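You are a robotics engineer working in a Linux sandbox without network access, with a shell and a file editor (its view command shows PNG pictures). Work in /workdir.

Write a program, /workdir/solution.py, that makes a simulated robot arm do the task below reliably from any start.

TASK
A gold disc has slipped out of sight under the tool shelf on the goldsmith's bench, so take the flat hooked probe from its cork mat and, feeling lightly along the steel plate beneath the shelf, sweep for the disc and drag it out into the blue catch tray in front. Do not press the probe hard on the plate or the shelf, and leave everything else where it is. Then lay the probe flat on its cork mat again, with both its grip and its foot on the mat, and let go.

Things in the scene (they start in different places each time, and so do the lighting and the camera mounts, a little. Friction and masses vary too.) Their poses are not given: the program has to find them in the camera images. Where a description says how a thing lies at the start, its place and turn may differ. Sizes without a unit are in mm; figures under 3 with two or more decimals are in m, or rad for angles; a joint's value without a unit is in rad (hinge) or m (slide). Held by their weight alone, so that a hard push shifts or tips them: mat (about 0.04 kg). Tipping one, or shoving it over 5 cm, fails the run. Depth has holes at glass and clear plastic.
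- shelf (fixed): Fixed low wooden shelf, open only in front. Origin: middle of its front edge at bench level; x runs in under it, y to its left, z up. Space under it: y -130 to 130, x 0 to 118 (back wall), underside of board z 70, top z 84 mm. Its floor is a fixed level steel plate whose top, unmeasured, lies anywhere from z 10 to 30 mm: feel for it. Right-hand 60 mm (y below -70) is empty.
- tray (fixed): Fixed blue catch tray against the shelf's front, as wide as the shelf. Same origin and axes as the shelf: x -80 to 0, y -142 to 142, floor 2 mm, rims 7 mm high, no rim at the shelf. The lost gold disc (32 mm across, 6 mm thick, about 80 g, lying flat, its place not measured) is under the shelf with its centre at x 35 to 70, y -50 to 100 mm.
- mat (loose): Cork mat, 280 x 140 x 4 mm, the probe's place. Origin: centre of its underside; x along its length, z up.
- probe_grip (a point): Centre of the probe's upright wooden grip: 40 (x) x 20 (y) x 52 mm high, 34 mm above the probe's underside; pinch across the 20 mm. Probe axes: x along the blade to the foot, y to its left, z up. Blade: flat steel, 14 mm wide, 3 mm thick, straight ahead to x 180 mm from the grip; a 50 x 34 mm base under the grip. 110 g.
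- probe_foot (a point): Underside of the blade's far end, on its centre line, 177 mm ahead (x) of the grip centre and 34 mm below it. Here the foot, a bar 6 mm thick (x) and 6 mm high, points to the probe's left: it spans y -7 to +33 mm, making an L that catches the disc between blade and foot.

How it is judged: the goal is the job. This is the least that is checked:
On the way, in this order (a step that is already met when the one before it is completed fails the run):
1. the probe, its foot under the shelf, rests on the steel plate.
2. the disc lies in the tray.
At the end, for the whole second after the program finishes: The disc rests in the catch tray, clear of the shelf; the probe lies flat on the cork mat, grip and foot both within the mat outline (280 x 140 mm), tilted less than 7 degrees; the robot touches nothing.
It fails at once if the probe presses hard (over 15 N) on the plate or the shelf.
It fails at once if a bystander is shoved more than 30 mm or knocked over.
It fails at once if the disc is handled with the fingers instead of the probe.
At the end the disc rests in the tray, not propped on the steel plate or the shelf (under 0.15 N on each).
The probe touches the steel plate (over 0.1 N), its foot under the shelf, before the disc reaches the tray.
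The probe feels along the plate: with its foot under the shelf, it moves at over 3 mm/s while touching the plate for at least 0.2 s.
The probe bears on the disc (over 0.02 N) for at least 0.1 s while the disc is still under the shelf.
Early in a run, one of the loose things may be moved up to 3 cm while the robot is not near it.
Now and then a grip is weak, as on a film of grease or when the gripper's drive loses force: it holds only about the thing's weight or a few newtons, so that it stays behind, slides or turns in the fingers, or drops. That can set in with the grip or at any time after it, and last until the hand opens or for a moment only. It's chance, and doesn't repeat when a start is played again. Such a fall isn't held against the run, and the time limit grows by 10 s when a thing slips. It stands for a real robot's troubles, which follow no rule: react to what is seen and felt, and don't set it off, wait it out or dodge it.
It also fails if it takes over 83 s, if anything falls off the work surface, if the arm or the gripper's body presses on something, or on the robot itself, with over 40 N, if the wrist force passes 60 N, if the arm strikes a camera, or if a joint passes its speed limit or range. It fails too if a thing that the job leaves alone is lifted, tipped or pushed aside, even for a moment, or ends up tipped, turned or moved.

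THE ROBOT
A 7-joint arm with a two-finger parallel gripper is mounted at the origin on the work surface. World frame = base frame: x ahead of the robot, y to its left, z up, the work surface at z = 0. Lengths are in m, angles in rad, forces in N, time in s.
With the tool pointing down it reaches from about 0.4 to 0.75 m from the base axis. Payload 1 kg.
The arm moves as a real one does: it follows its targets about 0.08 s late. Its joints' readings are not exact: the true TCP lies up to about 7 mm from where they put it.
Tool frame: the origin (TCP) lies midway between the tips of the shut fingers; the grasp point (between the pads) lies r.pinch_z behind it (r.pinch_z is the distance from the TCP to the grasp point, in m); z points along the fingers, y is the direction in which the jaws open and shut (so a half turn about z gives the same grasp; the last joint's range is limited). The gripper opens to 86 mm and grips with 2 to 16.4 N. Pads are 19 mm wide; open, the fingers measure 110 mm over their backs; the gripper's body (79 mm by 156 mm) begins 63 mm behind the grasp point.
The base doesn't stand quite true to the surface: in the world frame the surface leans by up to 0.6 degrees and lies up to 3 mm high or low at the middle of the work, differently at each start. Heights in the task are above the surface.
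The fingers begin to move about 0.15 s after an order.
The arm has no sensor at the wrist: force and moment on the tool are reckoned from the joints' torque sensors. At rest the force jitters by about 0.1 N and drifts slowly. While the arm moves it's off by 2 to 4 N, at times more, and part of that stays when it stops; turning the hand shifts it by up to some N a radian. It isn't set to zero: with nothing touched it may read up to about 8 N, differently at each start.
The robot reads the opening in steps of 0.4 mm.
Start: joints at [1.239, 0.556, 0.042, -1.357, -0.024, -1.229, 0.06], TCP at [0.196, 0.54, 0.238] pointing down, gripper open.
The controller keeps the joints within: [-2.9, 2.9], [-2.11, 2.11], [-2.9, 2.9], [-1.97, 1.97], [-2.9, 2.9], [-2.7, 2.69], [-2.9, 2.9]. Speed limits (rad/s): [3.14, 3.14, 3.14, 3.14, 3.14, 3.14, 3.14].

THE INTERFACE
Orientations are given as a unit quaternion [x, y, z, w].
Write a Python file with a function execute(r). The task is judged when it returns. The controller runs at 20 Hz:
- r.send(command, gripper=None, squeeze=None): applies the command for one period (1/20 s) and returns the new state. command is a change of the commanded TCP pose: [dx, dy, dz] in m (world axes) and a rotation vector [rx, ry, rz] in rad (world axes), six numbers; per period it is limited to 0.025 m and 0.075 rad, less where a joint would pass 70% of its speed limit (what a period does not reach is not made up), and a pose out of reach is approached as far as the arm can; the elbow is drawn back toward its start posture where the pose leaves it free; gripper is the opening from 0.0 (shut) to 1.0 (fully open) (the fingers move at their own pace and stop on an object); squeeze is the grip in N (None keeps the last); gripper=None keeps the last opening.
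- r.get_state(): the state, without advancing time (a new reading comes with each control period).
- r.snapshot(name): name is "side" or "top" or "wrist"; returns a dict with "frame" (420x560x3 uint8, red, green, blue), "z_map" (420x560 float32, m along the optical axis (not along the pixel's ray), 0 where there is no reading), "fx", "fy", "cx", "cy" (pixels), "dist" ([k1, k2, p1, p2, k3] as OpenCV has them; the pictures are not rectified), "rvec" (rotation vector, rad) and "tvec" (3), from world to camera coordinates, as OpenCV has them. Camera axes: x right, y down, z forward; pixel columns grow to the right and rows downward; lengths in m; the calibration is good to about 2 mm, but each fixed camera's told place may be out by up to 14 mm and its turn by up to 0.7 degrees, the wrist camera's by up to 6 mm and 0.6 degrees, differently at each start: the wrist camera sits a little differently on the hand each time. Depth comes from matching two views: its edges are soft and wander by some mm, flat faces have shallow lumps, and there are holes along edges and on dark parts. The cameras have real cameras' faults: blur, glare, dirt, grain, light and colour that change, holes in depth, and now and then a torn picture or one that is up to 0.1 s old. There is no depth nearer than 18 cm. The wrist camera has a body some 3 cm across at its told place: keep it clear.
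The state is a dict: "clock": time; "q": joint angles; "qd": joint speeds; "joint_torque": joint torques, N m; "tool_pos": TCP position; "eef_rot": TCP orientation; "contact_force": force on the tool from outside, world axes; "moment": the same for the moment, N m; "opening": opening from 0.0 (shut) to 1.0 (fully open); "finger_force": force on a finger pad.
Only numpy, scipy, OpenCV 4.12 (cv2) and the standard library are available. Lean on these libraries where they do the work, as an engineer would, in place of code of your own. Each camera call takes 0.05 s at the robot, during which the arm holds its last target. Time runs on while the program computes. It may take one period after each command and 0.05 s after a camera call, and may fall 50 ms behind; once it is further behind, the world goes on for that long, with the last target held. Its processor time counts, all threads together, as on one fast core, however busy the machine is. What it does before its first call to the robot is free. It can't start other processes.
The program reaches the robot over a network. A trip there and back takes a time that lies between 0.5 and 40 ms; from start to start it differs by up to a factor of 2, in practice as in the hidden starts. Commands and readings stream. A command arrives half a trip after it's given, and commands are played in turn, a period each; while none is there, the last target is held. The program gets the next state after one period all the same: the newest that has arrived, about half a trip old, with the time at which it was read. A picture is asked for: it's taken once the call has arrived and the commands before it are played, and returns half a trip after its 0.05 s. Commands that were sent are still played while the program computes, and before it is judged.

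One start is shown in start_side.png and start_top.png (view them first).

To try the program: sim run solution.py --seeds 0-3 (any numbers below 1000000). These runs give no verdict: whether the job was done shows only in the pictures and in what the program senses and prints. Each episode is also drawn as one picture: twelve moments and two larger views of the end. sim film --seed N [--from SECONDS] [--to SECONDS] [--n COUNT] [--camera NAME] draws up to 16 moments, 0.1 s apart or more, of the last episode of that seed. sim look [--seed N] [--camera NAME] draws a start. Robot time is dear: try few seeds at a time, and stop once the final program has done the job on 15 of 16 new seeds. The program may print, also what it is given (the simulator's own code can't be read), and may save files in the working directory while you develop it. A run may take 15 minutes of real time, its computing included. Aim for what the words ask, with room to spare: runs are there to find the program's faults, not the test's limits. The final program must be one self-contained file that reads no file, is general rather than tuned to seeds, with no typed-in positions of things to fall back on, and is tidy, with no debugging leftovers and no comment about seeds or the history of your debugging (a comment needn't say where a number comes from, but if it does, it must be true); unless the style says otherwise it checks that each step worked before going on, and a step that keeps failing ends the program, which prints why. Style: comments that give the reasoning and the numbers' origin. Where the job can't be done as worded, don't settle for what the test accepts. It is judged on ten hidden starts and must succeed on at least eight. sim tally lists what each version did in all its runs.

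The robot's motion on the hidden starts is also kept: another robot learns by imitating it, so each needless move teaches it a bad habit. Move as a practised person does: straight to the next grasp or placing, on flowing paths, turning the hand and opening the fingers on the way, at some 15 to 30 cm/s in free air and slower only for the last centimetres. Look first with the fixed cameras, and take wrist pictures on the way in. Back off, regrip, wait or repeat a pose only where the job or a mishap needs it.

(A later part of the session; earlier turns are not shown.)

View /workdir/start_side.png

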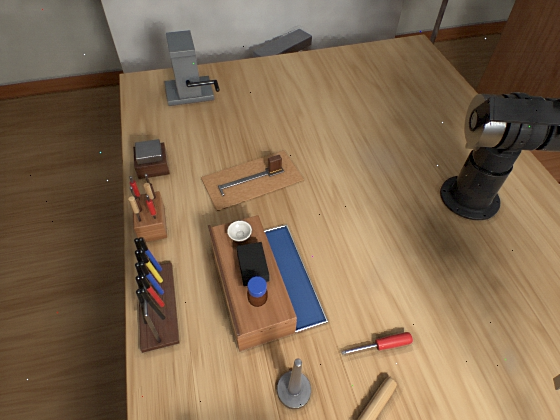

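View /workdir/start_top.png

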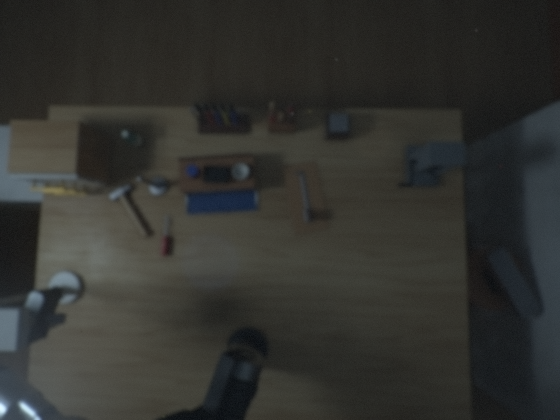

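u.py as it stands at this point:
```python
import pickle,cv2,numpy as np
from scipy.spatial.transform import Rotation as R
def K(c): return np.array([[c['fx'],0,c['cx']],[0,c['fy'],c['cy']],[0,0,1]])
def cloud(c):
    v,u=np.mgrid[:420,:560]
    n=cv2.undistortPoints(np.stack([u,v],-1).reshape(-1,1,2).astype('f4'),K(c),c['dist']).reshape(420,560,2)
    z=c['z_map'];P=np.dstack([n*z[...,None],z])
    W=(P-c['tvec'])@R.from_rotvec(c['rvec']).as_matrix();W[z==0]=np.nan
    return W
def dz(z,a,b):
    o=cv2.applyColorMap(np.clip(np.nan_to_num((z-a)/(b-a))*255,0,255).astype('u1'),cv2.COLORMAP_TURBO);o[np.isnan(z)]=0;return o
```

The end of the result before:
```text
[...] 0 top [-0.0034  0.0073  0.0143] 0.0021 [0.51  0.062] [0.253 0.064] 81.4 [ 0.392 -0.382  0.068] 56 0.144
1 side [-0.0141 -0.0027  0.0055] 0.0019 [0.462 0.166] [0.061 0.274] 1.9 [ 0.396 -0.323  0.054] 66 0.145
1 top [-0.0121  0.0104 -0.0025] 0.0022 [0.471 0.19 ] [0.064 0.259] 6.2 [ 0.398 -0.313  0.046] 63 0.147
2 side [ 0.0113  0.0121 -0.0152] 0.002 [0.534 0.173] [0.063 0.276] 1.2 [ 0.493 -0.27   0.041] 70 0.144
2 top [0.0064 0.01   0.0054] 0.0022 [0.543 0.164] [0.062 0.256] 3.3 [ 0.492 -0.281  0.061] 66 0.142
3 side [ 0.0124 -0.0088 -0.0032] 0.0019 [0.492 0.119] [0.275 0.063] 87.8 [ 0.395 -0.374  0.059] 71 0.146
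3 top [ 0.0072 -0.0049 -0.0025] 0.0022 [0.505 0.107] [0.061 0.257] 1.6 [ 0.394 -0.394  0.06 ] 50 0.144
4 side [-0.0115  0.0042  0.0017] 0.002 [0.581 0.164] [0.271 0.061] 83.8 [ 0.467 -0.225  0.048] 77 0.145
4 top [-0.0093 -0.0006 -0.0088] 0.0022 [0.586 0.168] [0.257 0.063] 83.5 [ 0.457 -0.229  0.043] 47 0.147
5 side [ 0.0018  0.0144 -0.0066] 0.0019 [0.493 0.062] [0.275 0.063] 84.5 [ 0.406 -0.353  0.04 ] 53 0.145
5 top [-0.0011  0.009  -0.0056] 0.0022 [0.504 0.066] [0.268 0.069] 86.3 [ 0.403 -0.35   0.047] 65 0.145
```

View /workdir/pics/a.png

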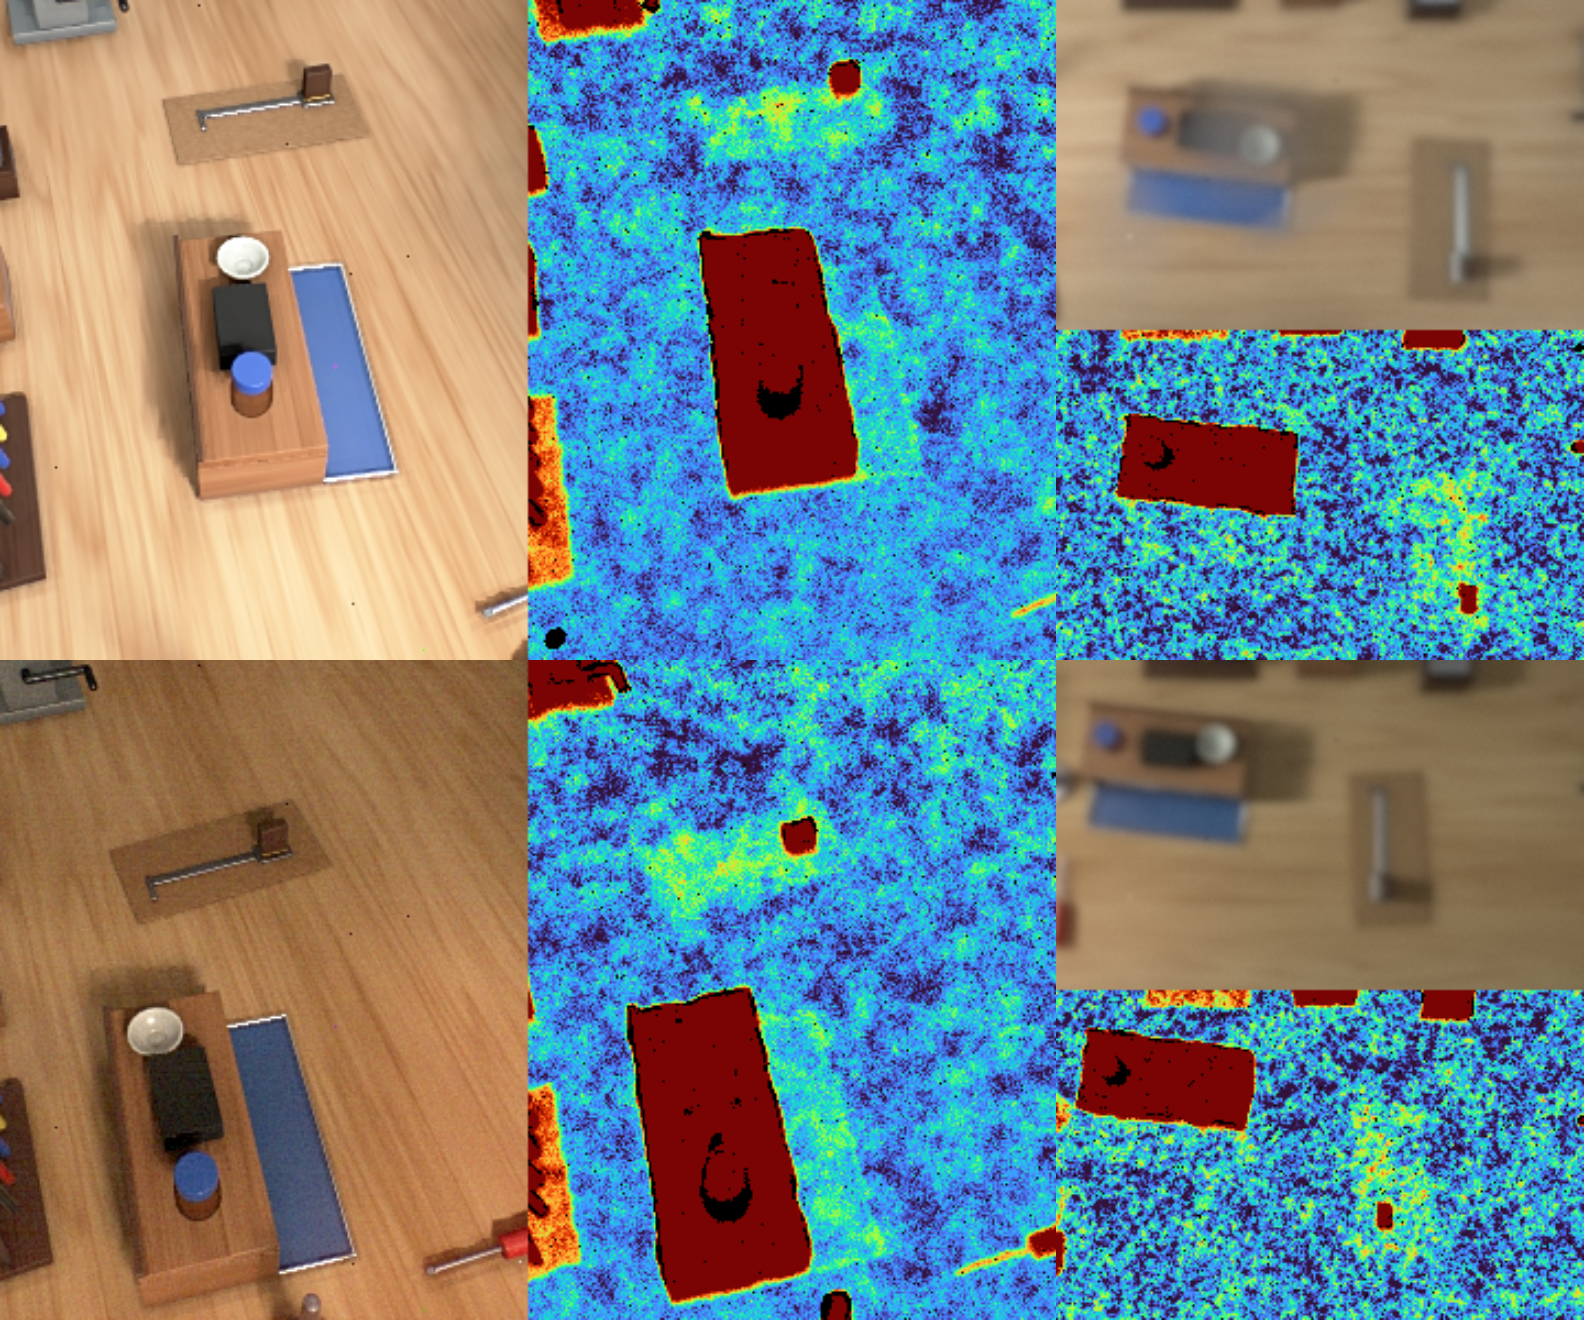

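```bash
cd /workdir; cat > ex1.py <<'E'
import sys; sys.path.insert(0,'/workdir')
E
cat u.py >> ex1.py; cat >> ex1.py <<'E'
def rot(y,p): return R.from_euler('ZYX',[y,p,np.pi])
def execute(r):
    log=[];pics=[]
    c=r.snapshot('top');sd=r.snapshot('side');tag='%.5f'%c['tvec'][0]
    W=cloud(c);m=(abs(W[...,2])<.03)&(W[...,0]>.2)&(W[...,0]<.85)&(abs(W[...,1])<.6);P=W[m]
    for t in (.03,.008,.004,.003):
        A=np.c_[P[:,:2],np.ones(len(P))];k=np.linalg.lstsq(A,P[:,2],rcond=None)[0];e=P[:,2]-A@k;P=P[abs(e)<t]
    h=W[...,2]-W[...,:2]@k[:2]-k[2]
    f=c['frame'].astype(float);b=(f[...,2]>1.25*f[...,0])&(abs(h)<.012)&m
    T=np.median(W[b],0);G=np.median(W[(h>.045)&(h<.075)&(W[...,1]<-.15)&(W[...,1]>-.6)&(W[...,0]<.65)&(W[...,0]>.25)],0)
    s=r.get_state();st={'p':s['tool_pos'].copy(),'R':R.from_quat(s['eef_rot'])}
    def snap(n,cam='wrist'): 
        x=r.snapshot(cam);pics.append((n,x,r.get_state()))
    def go(p,Rt,T,g=None,sn=(),name=''):
        n=int(T*20);p0=st['p'].copy();R0=st['R'];dr=(Rt*R0.inv()).as_rotvec()
        for i in range(1,n+1):
            u=i/n;u=u*u*(3-2*u);pp=p0+(np.array(p)-p0)*u;Rr=R.from_rotvec(dr*u)*R0
            s=r.send(np.r_[pp-st['p'],(Rr*st['R'].inv()).as_rotvec()],g,16.4);st['p']=pp;st['R']=Rr
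            log.append(dict(s,cp=pp,cq=Rr.as_quat(),name=name))
            if i in sn: snap(name)
    def hold(T,g=None,name='hold'): go(st['p'],st['R'],T,g,name=name)
    hold(.5)
    go([T[0],T[1],.24],rot(0,0),2.5,sn=(25,35,42),name='totray');hold(.6);snap('tray')
    go([G[0]+.1,G[1],.2],rot(0,0),2.5,sn=(15,25,35,42),name='tomat');hold(.6);snap('mat')
    go([G[0]+.015,G[1],.11],rot(0,.17),1.2,sn=(12,),name='down');hold(.6);snap('pre')
    hold(1,0);snap('shut')
    go([.46,-.1,.12],rot(0,.17),1.5,name='mv');hold(1)
    go([.46,-.1,.09],rot(0,.17),2.5,name='slow');hold(1)
    go([.34,-.1,.09],rot(0,.17),2.5,name='in');hold(.5)
    pickle.dump((log,pics,c,sd),open('/workdir/data/ex1_%s.pkl'%tag,'wb'))
E
sim run ex1.py --seeds 3-4; ls data pics
```

```text
seed 3: ran (20.66 s)
  peaks (forces smoothed over 0.04 s; joint_speed as a share of its limit): {'wrist_N': 4.75, 'joint_speed': 0.23}
seed 4: ran (20.64 s)
  peaks (forces smoothed over 0.04 s; joint_speed as a share of its limit): {'wrist_N': 4.28, 'joint_speed': 0.21}
seed 3 drawn, picture: /workdir/pics/film_8_3.png
seed 4 drawn, picture: /workdir/pics/film_8_4.png
2 run
data:
ex1_-0.11154.pkl
ex1_-0.12235.pkl
s0.pkl
s1.pkl
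s2.pkl
s3.pkl
s4.pkl
s5.pkl

pics:
a.png
film_8_3.png
film_8_4.png
side.png
top.png
w.png
```

```bash
cd /workdir; cat >> u.py <<'E'
def plot(t,series,w=1600,h=200):
    out=[]
    for name,Y in series:
        Y=np.array(Y,float).reshape(len(t),-1);im=np.full((h,w,3),255,'u1');a,b=np.nanmin(Y),np.nanmax(Y)+1e-9
        X=(t-t[0])/(t[-1]-t[0])*(w-1)
        for s in range(int(t[0])+1,int(t[-1])+1):
            x=int((s-t[0])/(t[-1]-t[0])*(w-1));cv2.line(im,(x,0),(x,h),(225,)*3);cv2.putText(im,str(s),(x,h-3),0,.35,(0,0,0))
        y0=int((h-5)-(0-a)/(b-a)*(h-10));cv2.line(im,(0,y0),(w,y0),(180,)*3)
        for j in range(Y.shape[1]):
            cv2.polylines(im,[np.c_[X,(h-5)-(np.nan_to_num(Y[:,j],nan=a)-a)/(b-a)*(h-10)].astype('i4')],False,[(0,0,255),(0,160,0),(255,0,0),(0,0,0),(200,0,200),(0,170,200),(200,200,0)][j])
        cv2.putText(im,f'{name} [{a:.3f},{b:.3f}]',(5,14),0,.5,(0,0,0));im[-1]=0;out.append(im)
    return np.vstack(out)
E
cat > v3.py <<'E'
from u import *
import glob
from scipy.optimize import least_squares
for n,f in enumerate(sorted(glob.glob('data/ex1*'))):
    log,pics,_,_=pickle.load(open(f,'rb'));g=lambda k:np.array([l[k] for l in log])
    t=g('clock');Rm=R.from_quat(g('eef_rot'))
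    cv2.imwrite(f'pics/p{n}.png',plot(t,[('pos',g('tool_pos')),('err',np.clip(g('tool_pos')-g('cp'),-.012,.012)),('rerr',np.clip((Rm*R.from_quat(g('cq')).inv()).as_rotvec(),-.03,.03)),('F',g('contact_force')),('M',g('moment')),('q',g('q')),('tau567',g('joint_torque')[:,4:])]))
    def fk(q,L):
        p=np.array([0,0,L[0]]);Q=R.from_euler('ZYZ',q[:3]);p=p+Q.apply([0,0,L[1]]);Q=Q*R.from_euler('YZ',[-q[3],q[4]]);p=p+Q.apply([0,0,L[2]]);Q=Q*R.from_euler('YZ',q[5:]);return p+Q.apply([0,0,L[3]])
    o=least_squares(lambda L:np.concatenate([fk(l['q'],L)-l['tool_pos'] for l in log[::10]]),[.3,.4,.4,.28]);print(o.x,abs(o.fun).max(),log[-1]['tool_pos'],log[-1]['q'],Rm[-1].as_euler('ZYX'))
    im=[p[1]['frame'][...,::-1] for p in pics]
    cv2.imwrite(f'pics/w{n}.png',np.vstack([np.hstack(im[i:i+3]) for i in range(0,12,3)]))
    for nm,c,s in pics:
        Rc=R.from_rotvec(c['rvec']).as_matrix();Rt=R.from_quat(s['eef_rot']).as_matrix();print(nm,s['clock'],(Rt.T@(-Rc.T@c['tvec']-s['tool_pos'])).round(4))
E
python3 v3.py
```

View /workdir/pics/p0.png

View /workdir/pics/p1.png

View /workdir/pics/w1.png

```text
[ 0.19440451  0.3173426   0.48349327 -0.07624879] 0.035661313803988404 [ 0.34154169 -0.10039032  0.09025352] [ 0.09641269  0.59992365 -0.39340949 -1.96143597  0.24350762 -0.7980205
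 -0.43775434] [-2.94677972e-04  1.69120978e-01  3.13873559e+00]
totray 1.9167 [ 0.0651 -0.0106 -0.1445]
totray 2.475 [ 0.06   -0.0062 -0.1449]
totray 2.8917 [ 0.0599 -0.001  -0.1451]
tray 3.95 [ 0.0671  0.0079 -0.1447]
tomat 4.7583 [ 0.0677 -0.0016 -0.1459]
tomat 5.325 [ 0.0681 -0.0058 -0.1463]
tomat 5.8833 [ 0.0677 -0.0023 -0.146 ]
tomat 6.2917 [ 0.0668  0.0021 -0.146 ]
mat 7.35 [ 0.0673  0.0081 -0.1454]
down 8.0167 [ 0.0711  0.0077 -0.1539]
pre 9.275 [ 0.0671  0.0078 -0.145 ]
shut 10.3333 [ 0.067   0.008  -0.1449]
[ 0.17805404  0.33886333  0.4762441  -0.08357231] 0.04097883088835663 [ 0.34143924 -0.0998467   0.09576398] [ 0.10796549  0.58866353 -0.40874869 -1.96169923  0.2516928  -0.80315021
 -0.44615904] [1.21987007e-05 1.59423469e-01 3.13925397e+00]
totray 1.9167 [ 0.0674 -0.0104 -0.1446]
totray 2.475 [ 0.0625 -0.0068 -0.1448]
totray 2.8917 [ 0.0618 -0.004  -0.1448]
tray 3.95 [ 0.0671  0.008  -0.1448]
tomat 4.7583 [ 0.0672 -0.0043 -0.1458]
tomat 5.325 [ 0.067  -0.009  -0.1464]
tomat 5.8917 [ 0.0673 -0.0069 -0.1463]
tomat 6.3 [ 0.0662  0.0005 -0.1459]
mat 7.3583 [ 0.0672  0.0081 -0.1444]
down 8.025 [ 0.0711  0.0079 -0.1539]
pre 9.2917 [ 0.0669  0.008  -0.145 ]
shut 10.35 [ 0.067   0.008  -0.1449]
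```

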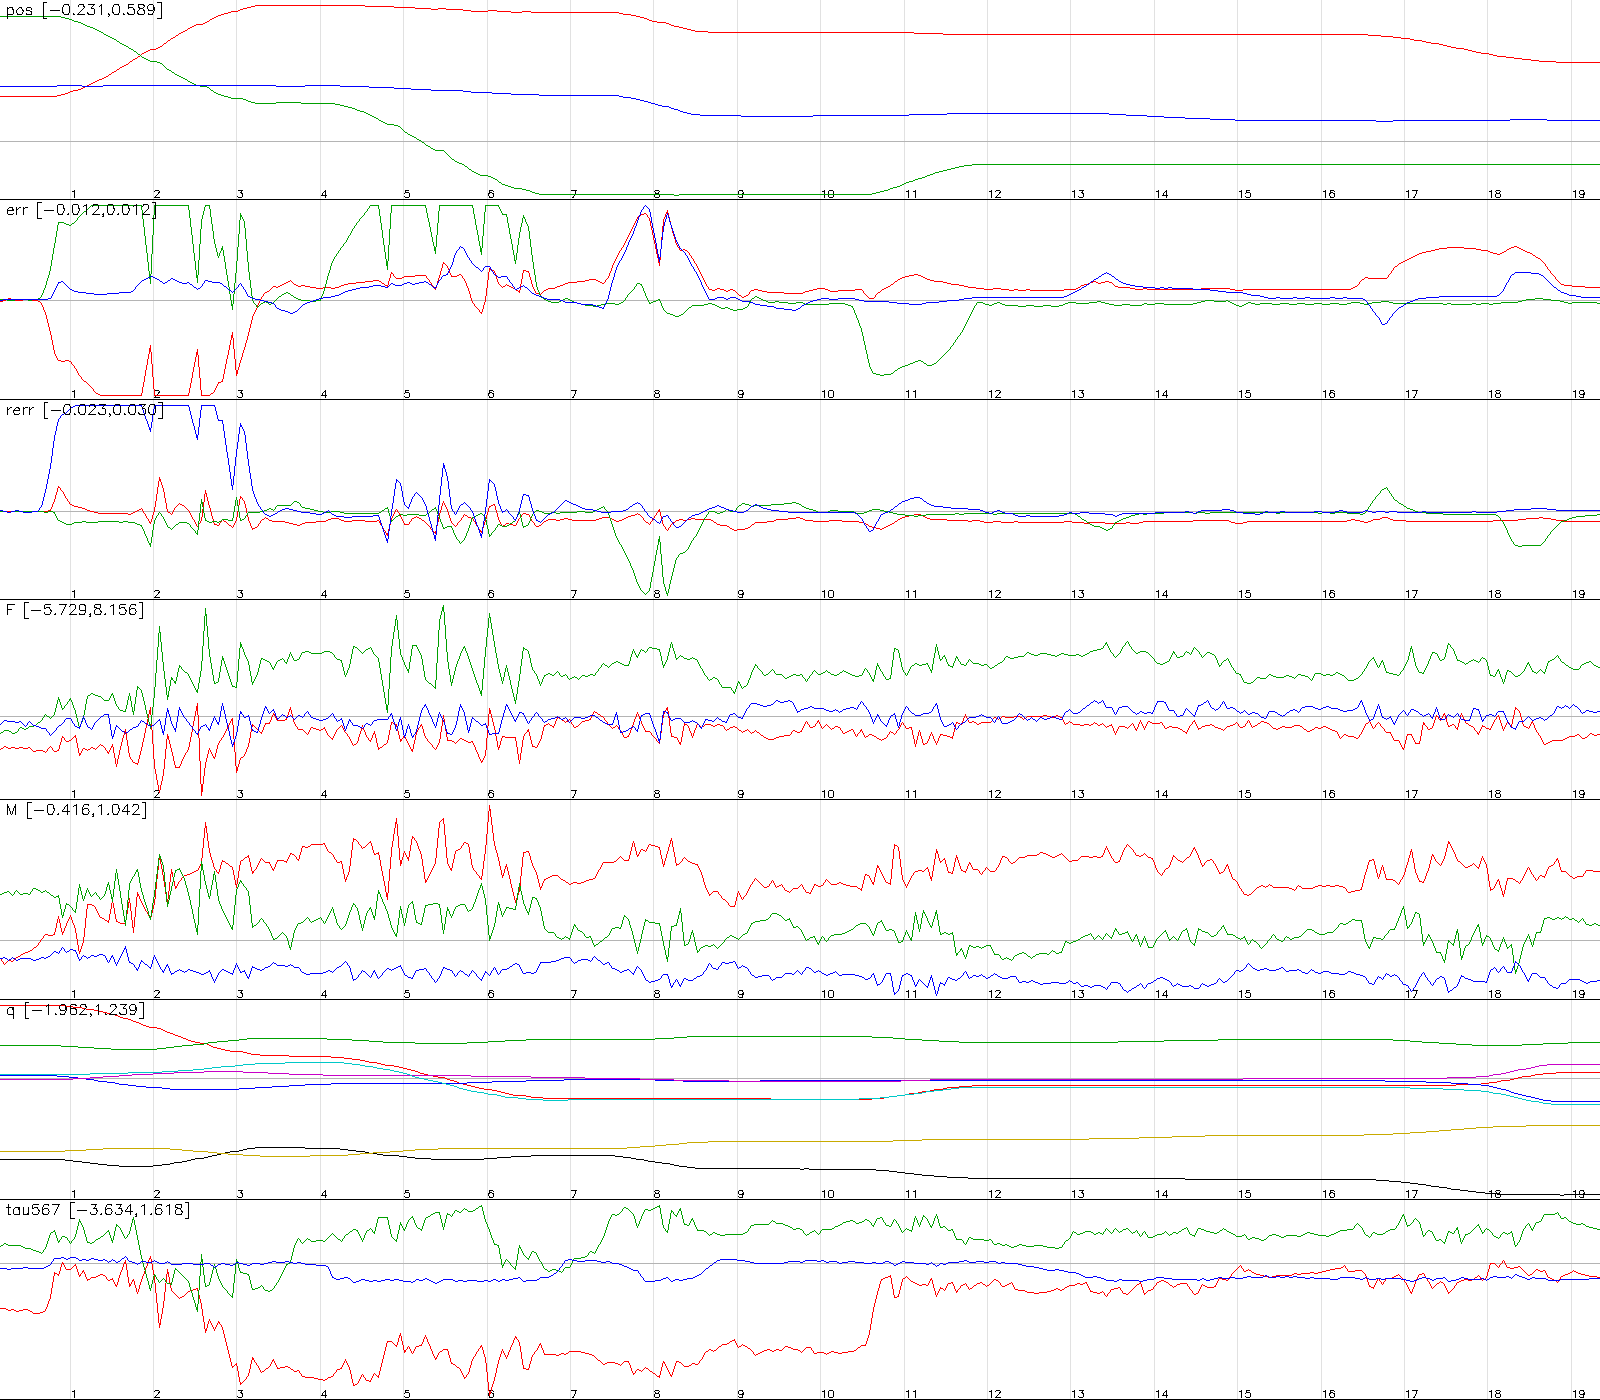

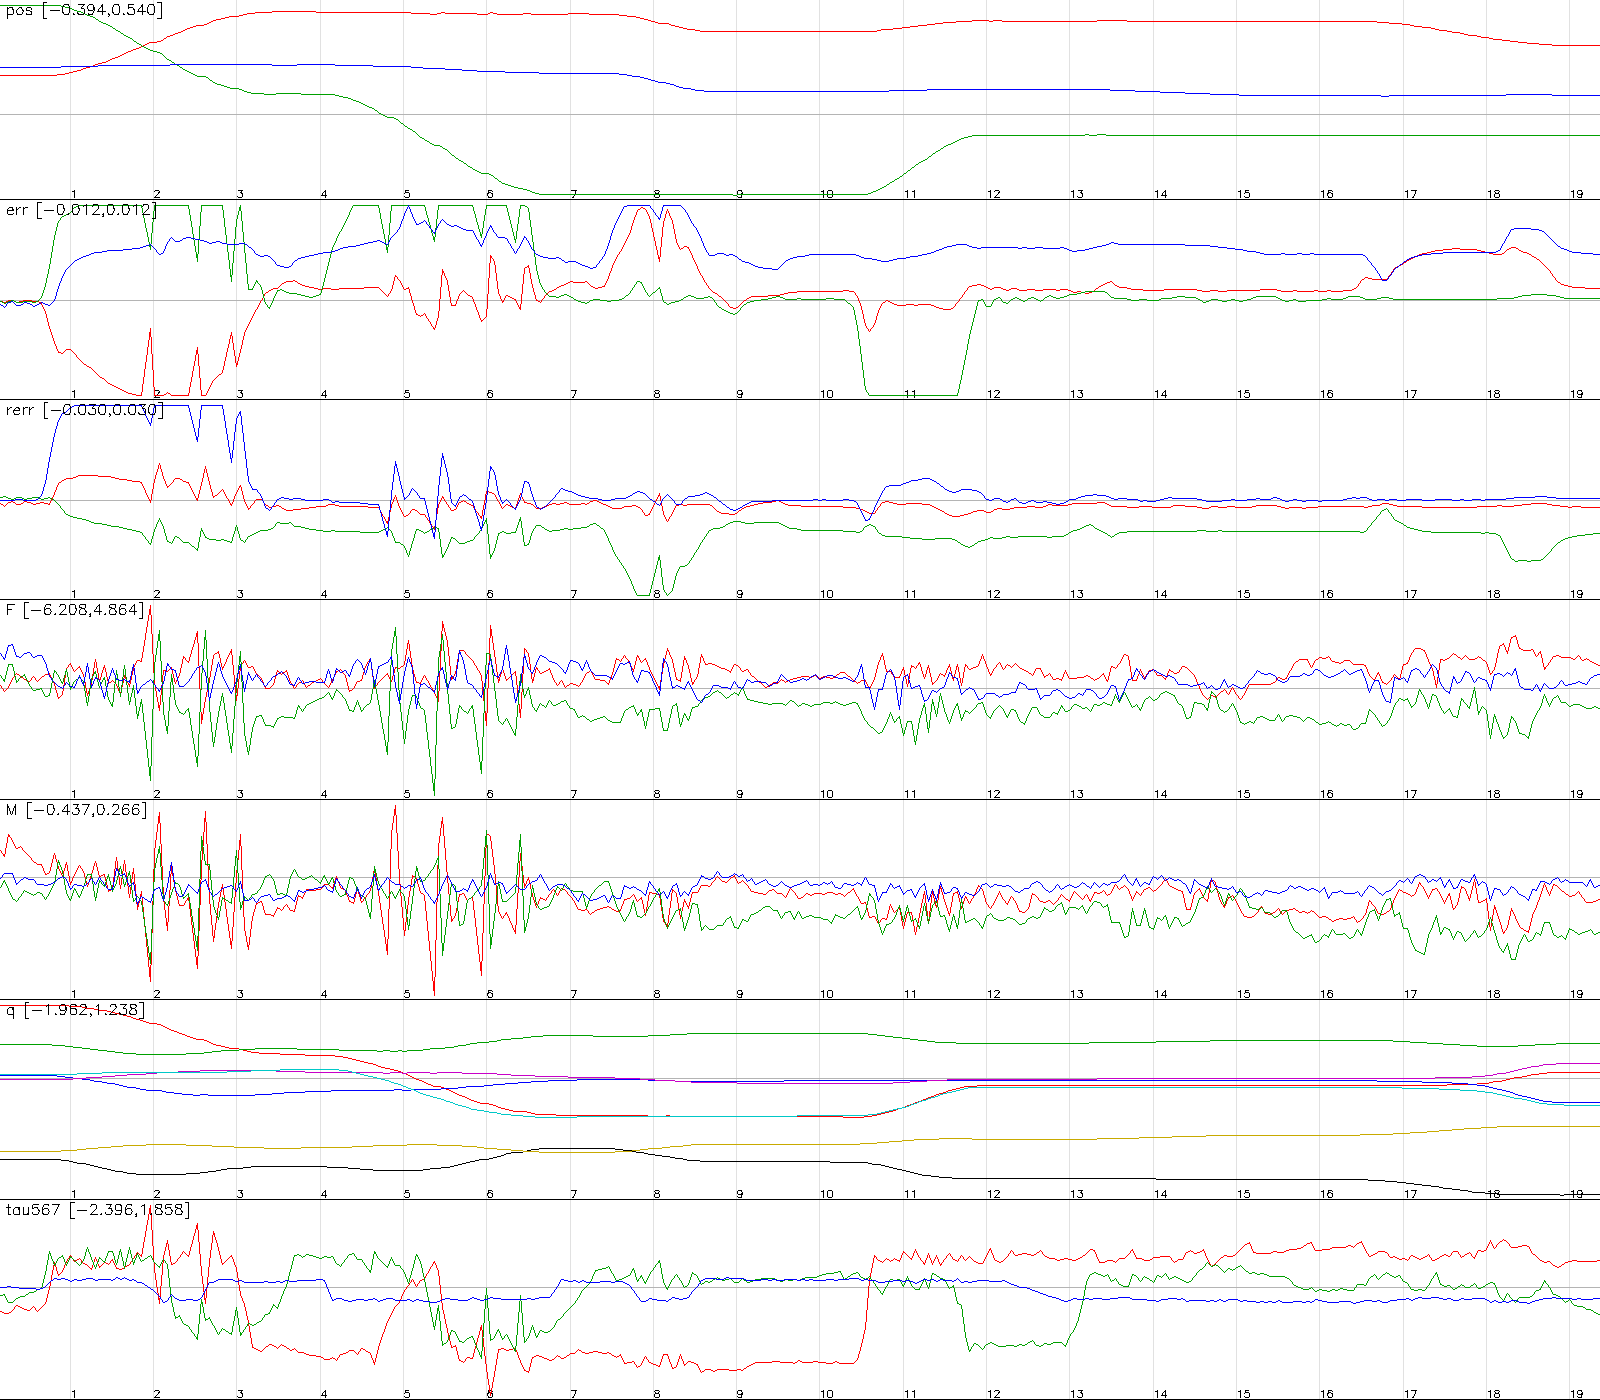

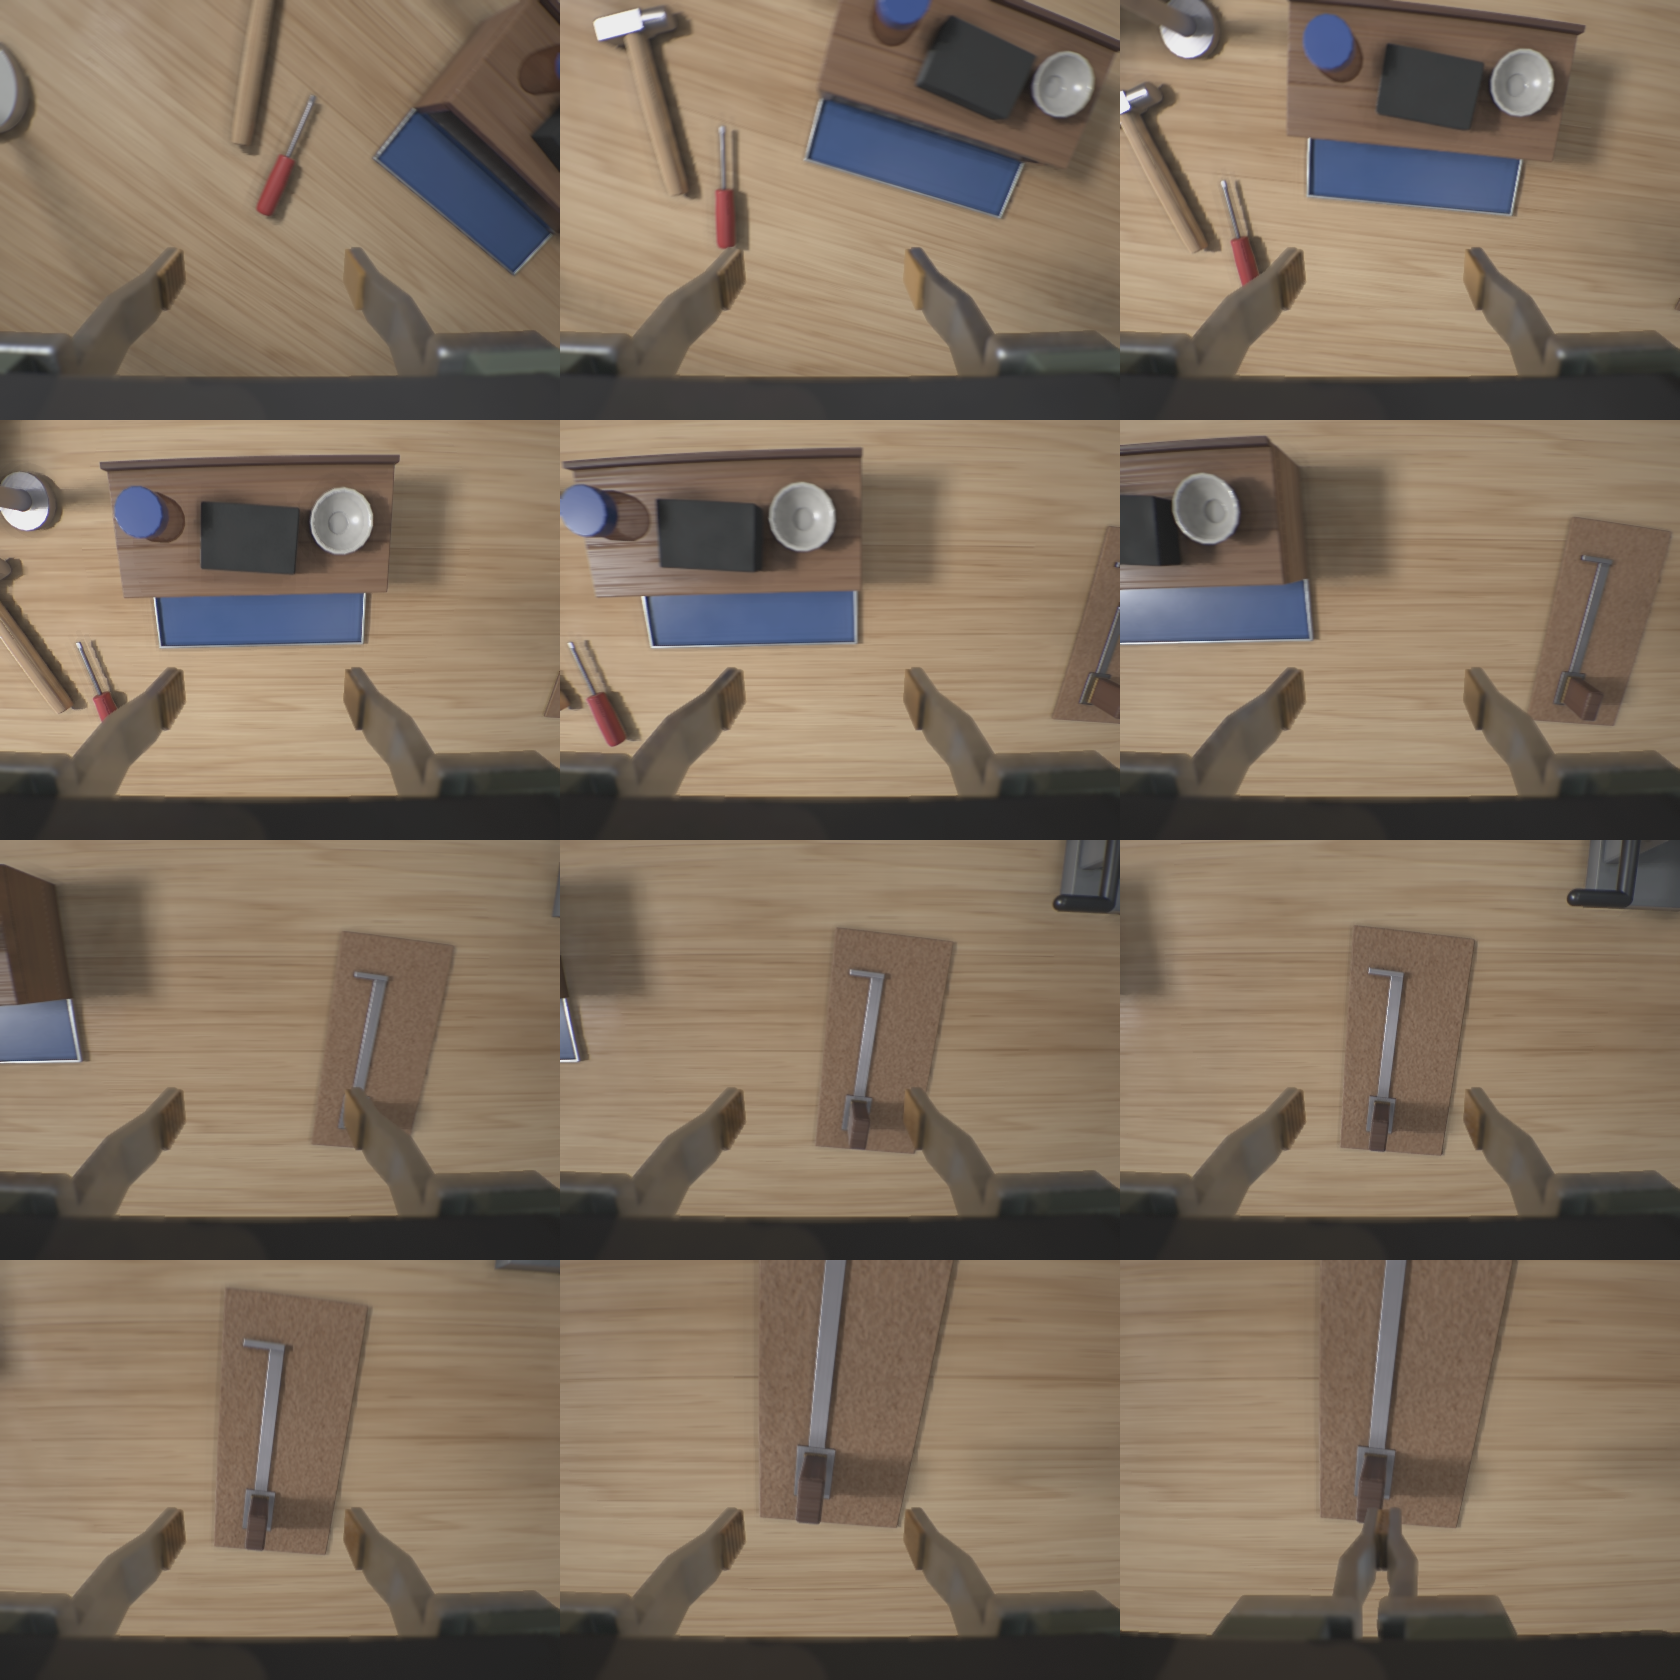

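```bash
cd /workdir; cat > v4.py <<'E'
from u import *
import glob
from scipy.optimize import least_squares
rows=[]
for n,f in enumerate(sorted(glob.glob('data/ex1*'))):
    log,pics,_,_=pickle.load(open(f,'rb'))
    def fk(q,L):
        p=np.array([0,0,L[0]]);Q=R.from_euler('ZYZ',q[:3]);p=p+Q.apply([L[4],0,L[1]]);Q=Q*R.from_euler('Y',-q[3]);p=p+Q.apply([L[5],0,L[2]]);Q=Q*R.from_euler('ZY',[q[4],-q[5]]);return p+Q.apply([L[6],0,L[3]])
    o=least_squares(lambda L:np.concatenate([fk(l['q'],L)-l['tool_pos'] for l in log[::10]]),[.3,.4,.4,.28,0,0,0]);print(o.x.round(4),abs(o.fun).max())
    for l in log[-40::5]:print(l['tool_pos'].round(3),l['q'].round(3))
    for nm,c,s in pics:
        W=cloud(c);P=W[abs(W[...,2])<.03]
        for t in (.03,.008,.003,.002):
            A=np.c_[P[:,:2],np.ones(len(P))];k=np.linalg.lstsq(A,P[:,2],rcond=None)[0];e=P[:,2]-A@k;P=P[abs(e)<t]
        h=W[...,2]-W[...,:2]@k[:2]-k[2]
        fr=c['frame'].astype(float);b=(fr[...,2]>1.25*fr[...,0])&(h>.13)
        g=(abs(h-.064)<.005)&(W[...,1]<-.15)&(W[...,0]<.6)
        print(nm,k.round(4),e.std().round(4),'jar',W[b].mean(0).round(4) if b.any() else '','grip',W[g].mean(0).round(4) if g.any() else '')
        if nm in('tray','mat'): rows.append(np.hstack([c['frame'][...,::-1],dz(h,-.004,.012),dz(h,.05,.11)]))
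cv2.imwrite('pics/a.png',np.vstack(rows))
E
python3 v4.py
```

View /workdir/pics/a.png

View /workdir/pics/film_8_3.png

```text
[ 0.4249  0.3628  0.3504  0.3349  0.0552  0.0095 -0.0114] 0.035384967309385174
[ 0.421 -0.101  0.09 ] [-0.113  0.602 -0.064 -1.822  0.007 -0.885 -0.173]
[ 0.403 -0.101  0.09 ] [-0.108  0.58  -0.079 -1.871  0.014 -0.858 -0.187]
[ 0.385 -0.101  0.09 ] [-0.094  0.562 -0.106 -1.917  0.03  -0.832 -0.21 ]
[ 0.369 -0.1    0.091] [-0.053  0.556 -0.169 -1.947  0.072 -0.811 -0.258]
[ 0.357 -0.1    0.093] [ 0.015  0.562 -0.27  -1.958  0.146 -0.801 -0.336]
[ 0.347 -0.1    0.093] [ 0.072  0.581 -0.355 -1.961  0.213 -0.798 -0.405]
[ 0.342 -0.1    0.091] [ 0.096  0.597 -0.392 -1.962  0.243 -0.798 -0.437]
[ 0.342 -0.1    0.09 ] [ 0.096  0.6   -0.393 -1.961  0.244 -0.798 -0.438]
totray [-0.0193 -0.0103  0.0054] 0.001 jar  grip 
totray [-0.0207 -0.0054  0.0054] 0.001 jar  grip 
totray [-0.0221 -0.0029  0.0063] 0.0011 jar [0.692  0.2425 0.1344] grip [ 0.3887 -0.2051  0.0651]
tray [-0.023  -0.002   0.0072] 0.0011 jar [0.6928 0.2429 0.135 ] grip [ 0.4231 -0.1637  0.0647]
tomat [-0.0238 -0.0014  0.0078] 0.0013 jar [0.6927 0.2421 0.135 ] grip [ 0.4558 -0.2229  0.0565]
tomat [-0.0227  0.0027  0.0071] 0.0012 jar  grip [ 0.457  -0.2232  0.0557]
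tomat [-0.0217  0.0059  0.0073] 0.0011 jar  grip [ 0.4439 -0.2271  0.0586]
tomat [-0.0217  0.0071  0.0079] 0.0011 jar  grip [ 0.4557 -0.226   0.0561]
mat [-0.0216  0.0077  0.0084] 0.0011 jar  grip [ 0.4569 -0.2243  0.0563]
down [-0.0203  0.0075  0.0076] 0.0012 jar  grip [ 0.455  -0.2234  0.0563]
pre [-0.0167  0.007   0.0063] 0.0014 jar  grip [ 0.4554 -0.2248  0.0567]
shut [-0.0168  0.0069  0.0063] 0.0014 jar  grip [ 0.4581 -0.2257  0.0572]
[ 0.3457  0.4246  0.323   0.3504 -0.0366  0.0293 -0.0823] 0.028922961886777565
[ 0.421 -0.1    0.096] [-0.112  0.588 -0.066 -1.826  0.01  -0.886 -0.176]
[ 0.403 -0.1    0.096] [-0.106  0.565 -0.081 -1.875  0.017 -0.859 -0.19 ]
[ 0.385 -0.1    0.096] [-0.09   0.547 -0.11  -1.92   0.034 -0.834 -0.214]
[ 0.369 -0.1    0.096] [-0.046  0.542 -0.179 -1.949  0.079 -0.815 -0.265]
[ 0.357 -0.1    0.099] [ 0.025  0.55  -0.283 -1.958  0.154 -0.805 -0.345]
[ 0.347 -0.099  0.099] [ 0.083  0.569 -0.37  -1.961  0.221 -0.803 -0.414]
[ 0.342 -0.1    0.097] [ 0.108  0.586 -0.408 -1.962  0.251 -0.803 -0.445]
[ 0.342 -0.1    0.096] [ 0.108  0.588 -0.409 -1.962  0.252 -0.803 -0.446]
totray [-0.0053 -0.0038  0.0006] 0.0009 jar [0.5893 0.2171 0.1279] grip 
totray [-0.0062  0.0024  0.0002] 0.001 jar [0.5929 0.2045 0.14  ] grip [ 0.3442 -0.2114  0.064 ]
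totray [-0.0065  0.0058  0.0005] 0.001 jar [0.6038 0.2072 0.1412] grip 
tray [-0.0064  0.0073  0.0008] 0.001 jar [0.6044 0.208  0.142 ] grip 
tomat [-0.0064  0.0096  0.0012] 0.001 jar [0.6055 0.2052 0.1421] grip [ 0.3399 -0.3036  0.0595]
tomat [-0.0056  0.0126  0.0021] 0.0012 jar  grip [ 0.3818 -0.3707  0.0549]
tomat [-0.0038  0.0161  0.0033] 0.001 jar  grip [ 0.3564 -0.3181  0.0627]
tomat [-0.0028  0.0172  0.004 ] 0.001 jar  grip [ 0.3828 -0.374   0.0563]
mat [-0.0025  0.0177  0.0047] 0.001 jar  grip [ 0.3837 -0.3728  0.0567]
down [-0.0015  0.0173  0.0041] 0.0011 jar  grip [ 0.3835 -0.3761  0.0567]
pre [0.0012 0.0165 0.0029] 0.0013 jar  grip [ 0.3751 -0.378   0.0573]
shut [0.0012 0.0164 0.0029] 0.0013 jar  grip [ 0.3849 -0.3753  0.0573]
```

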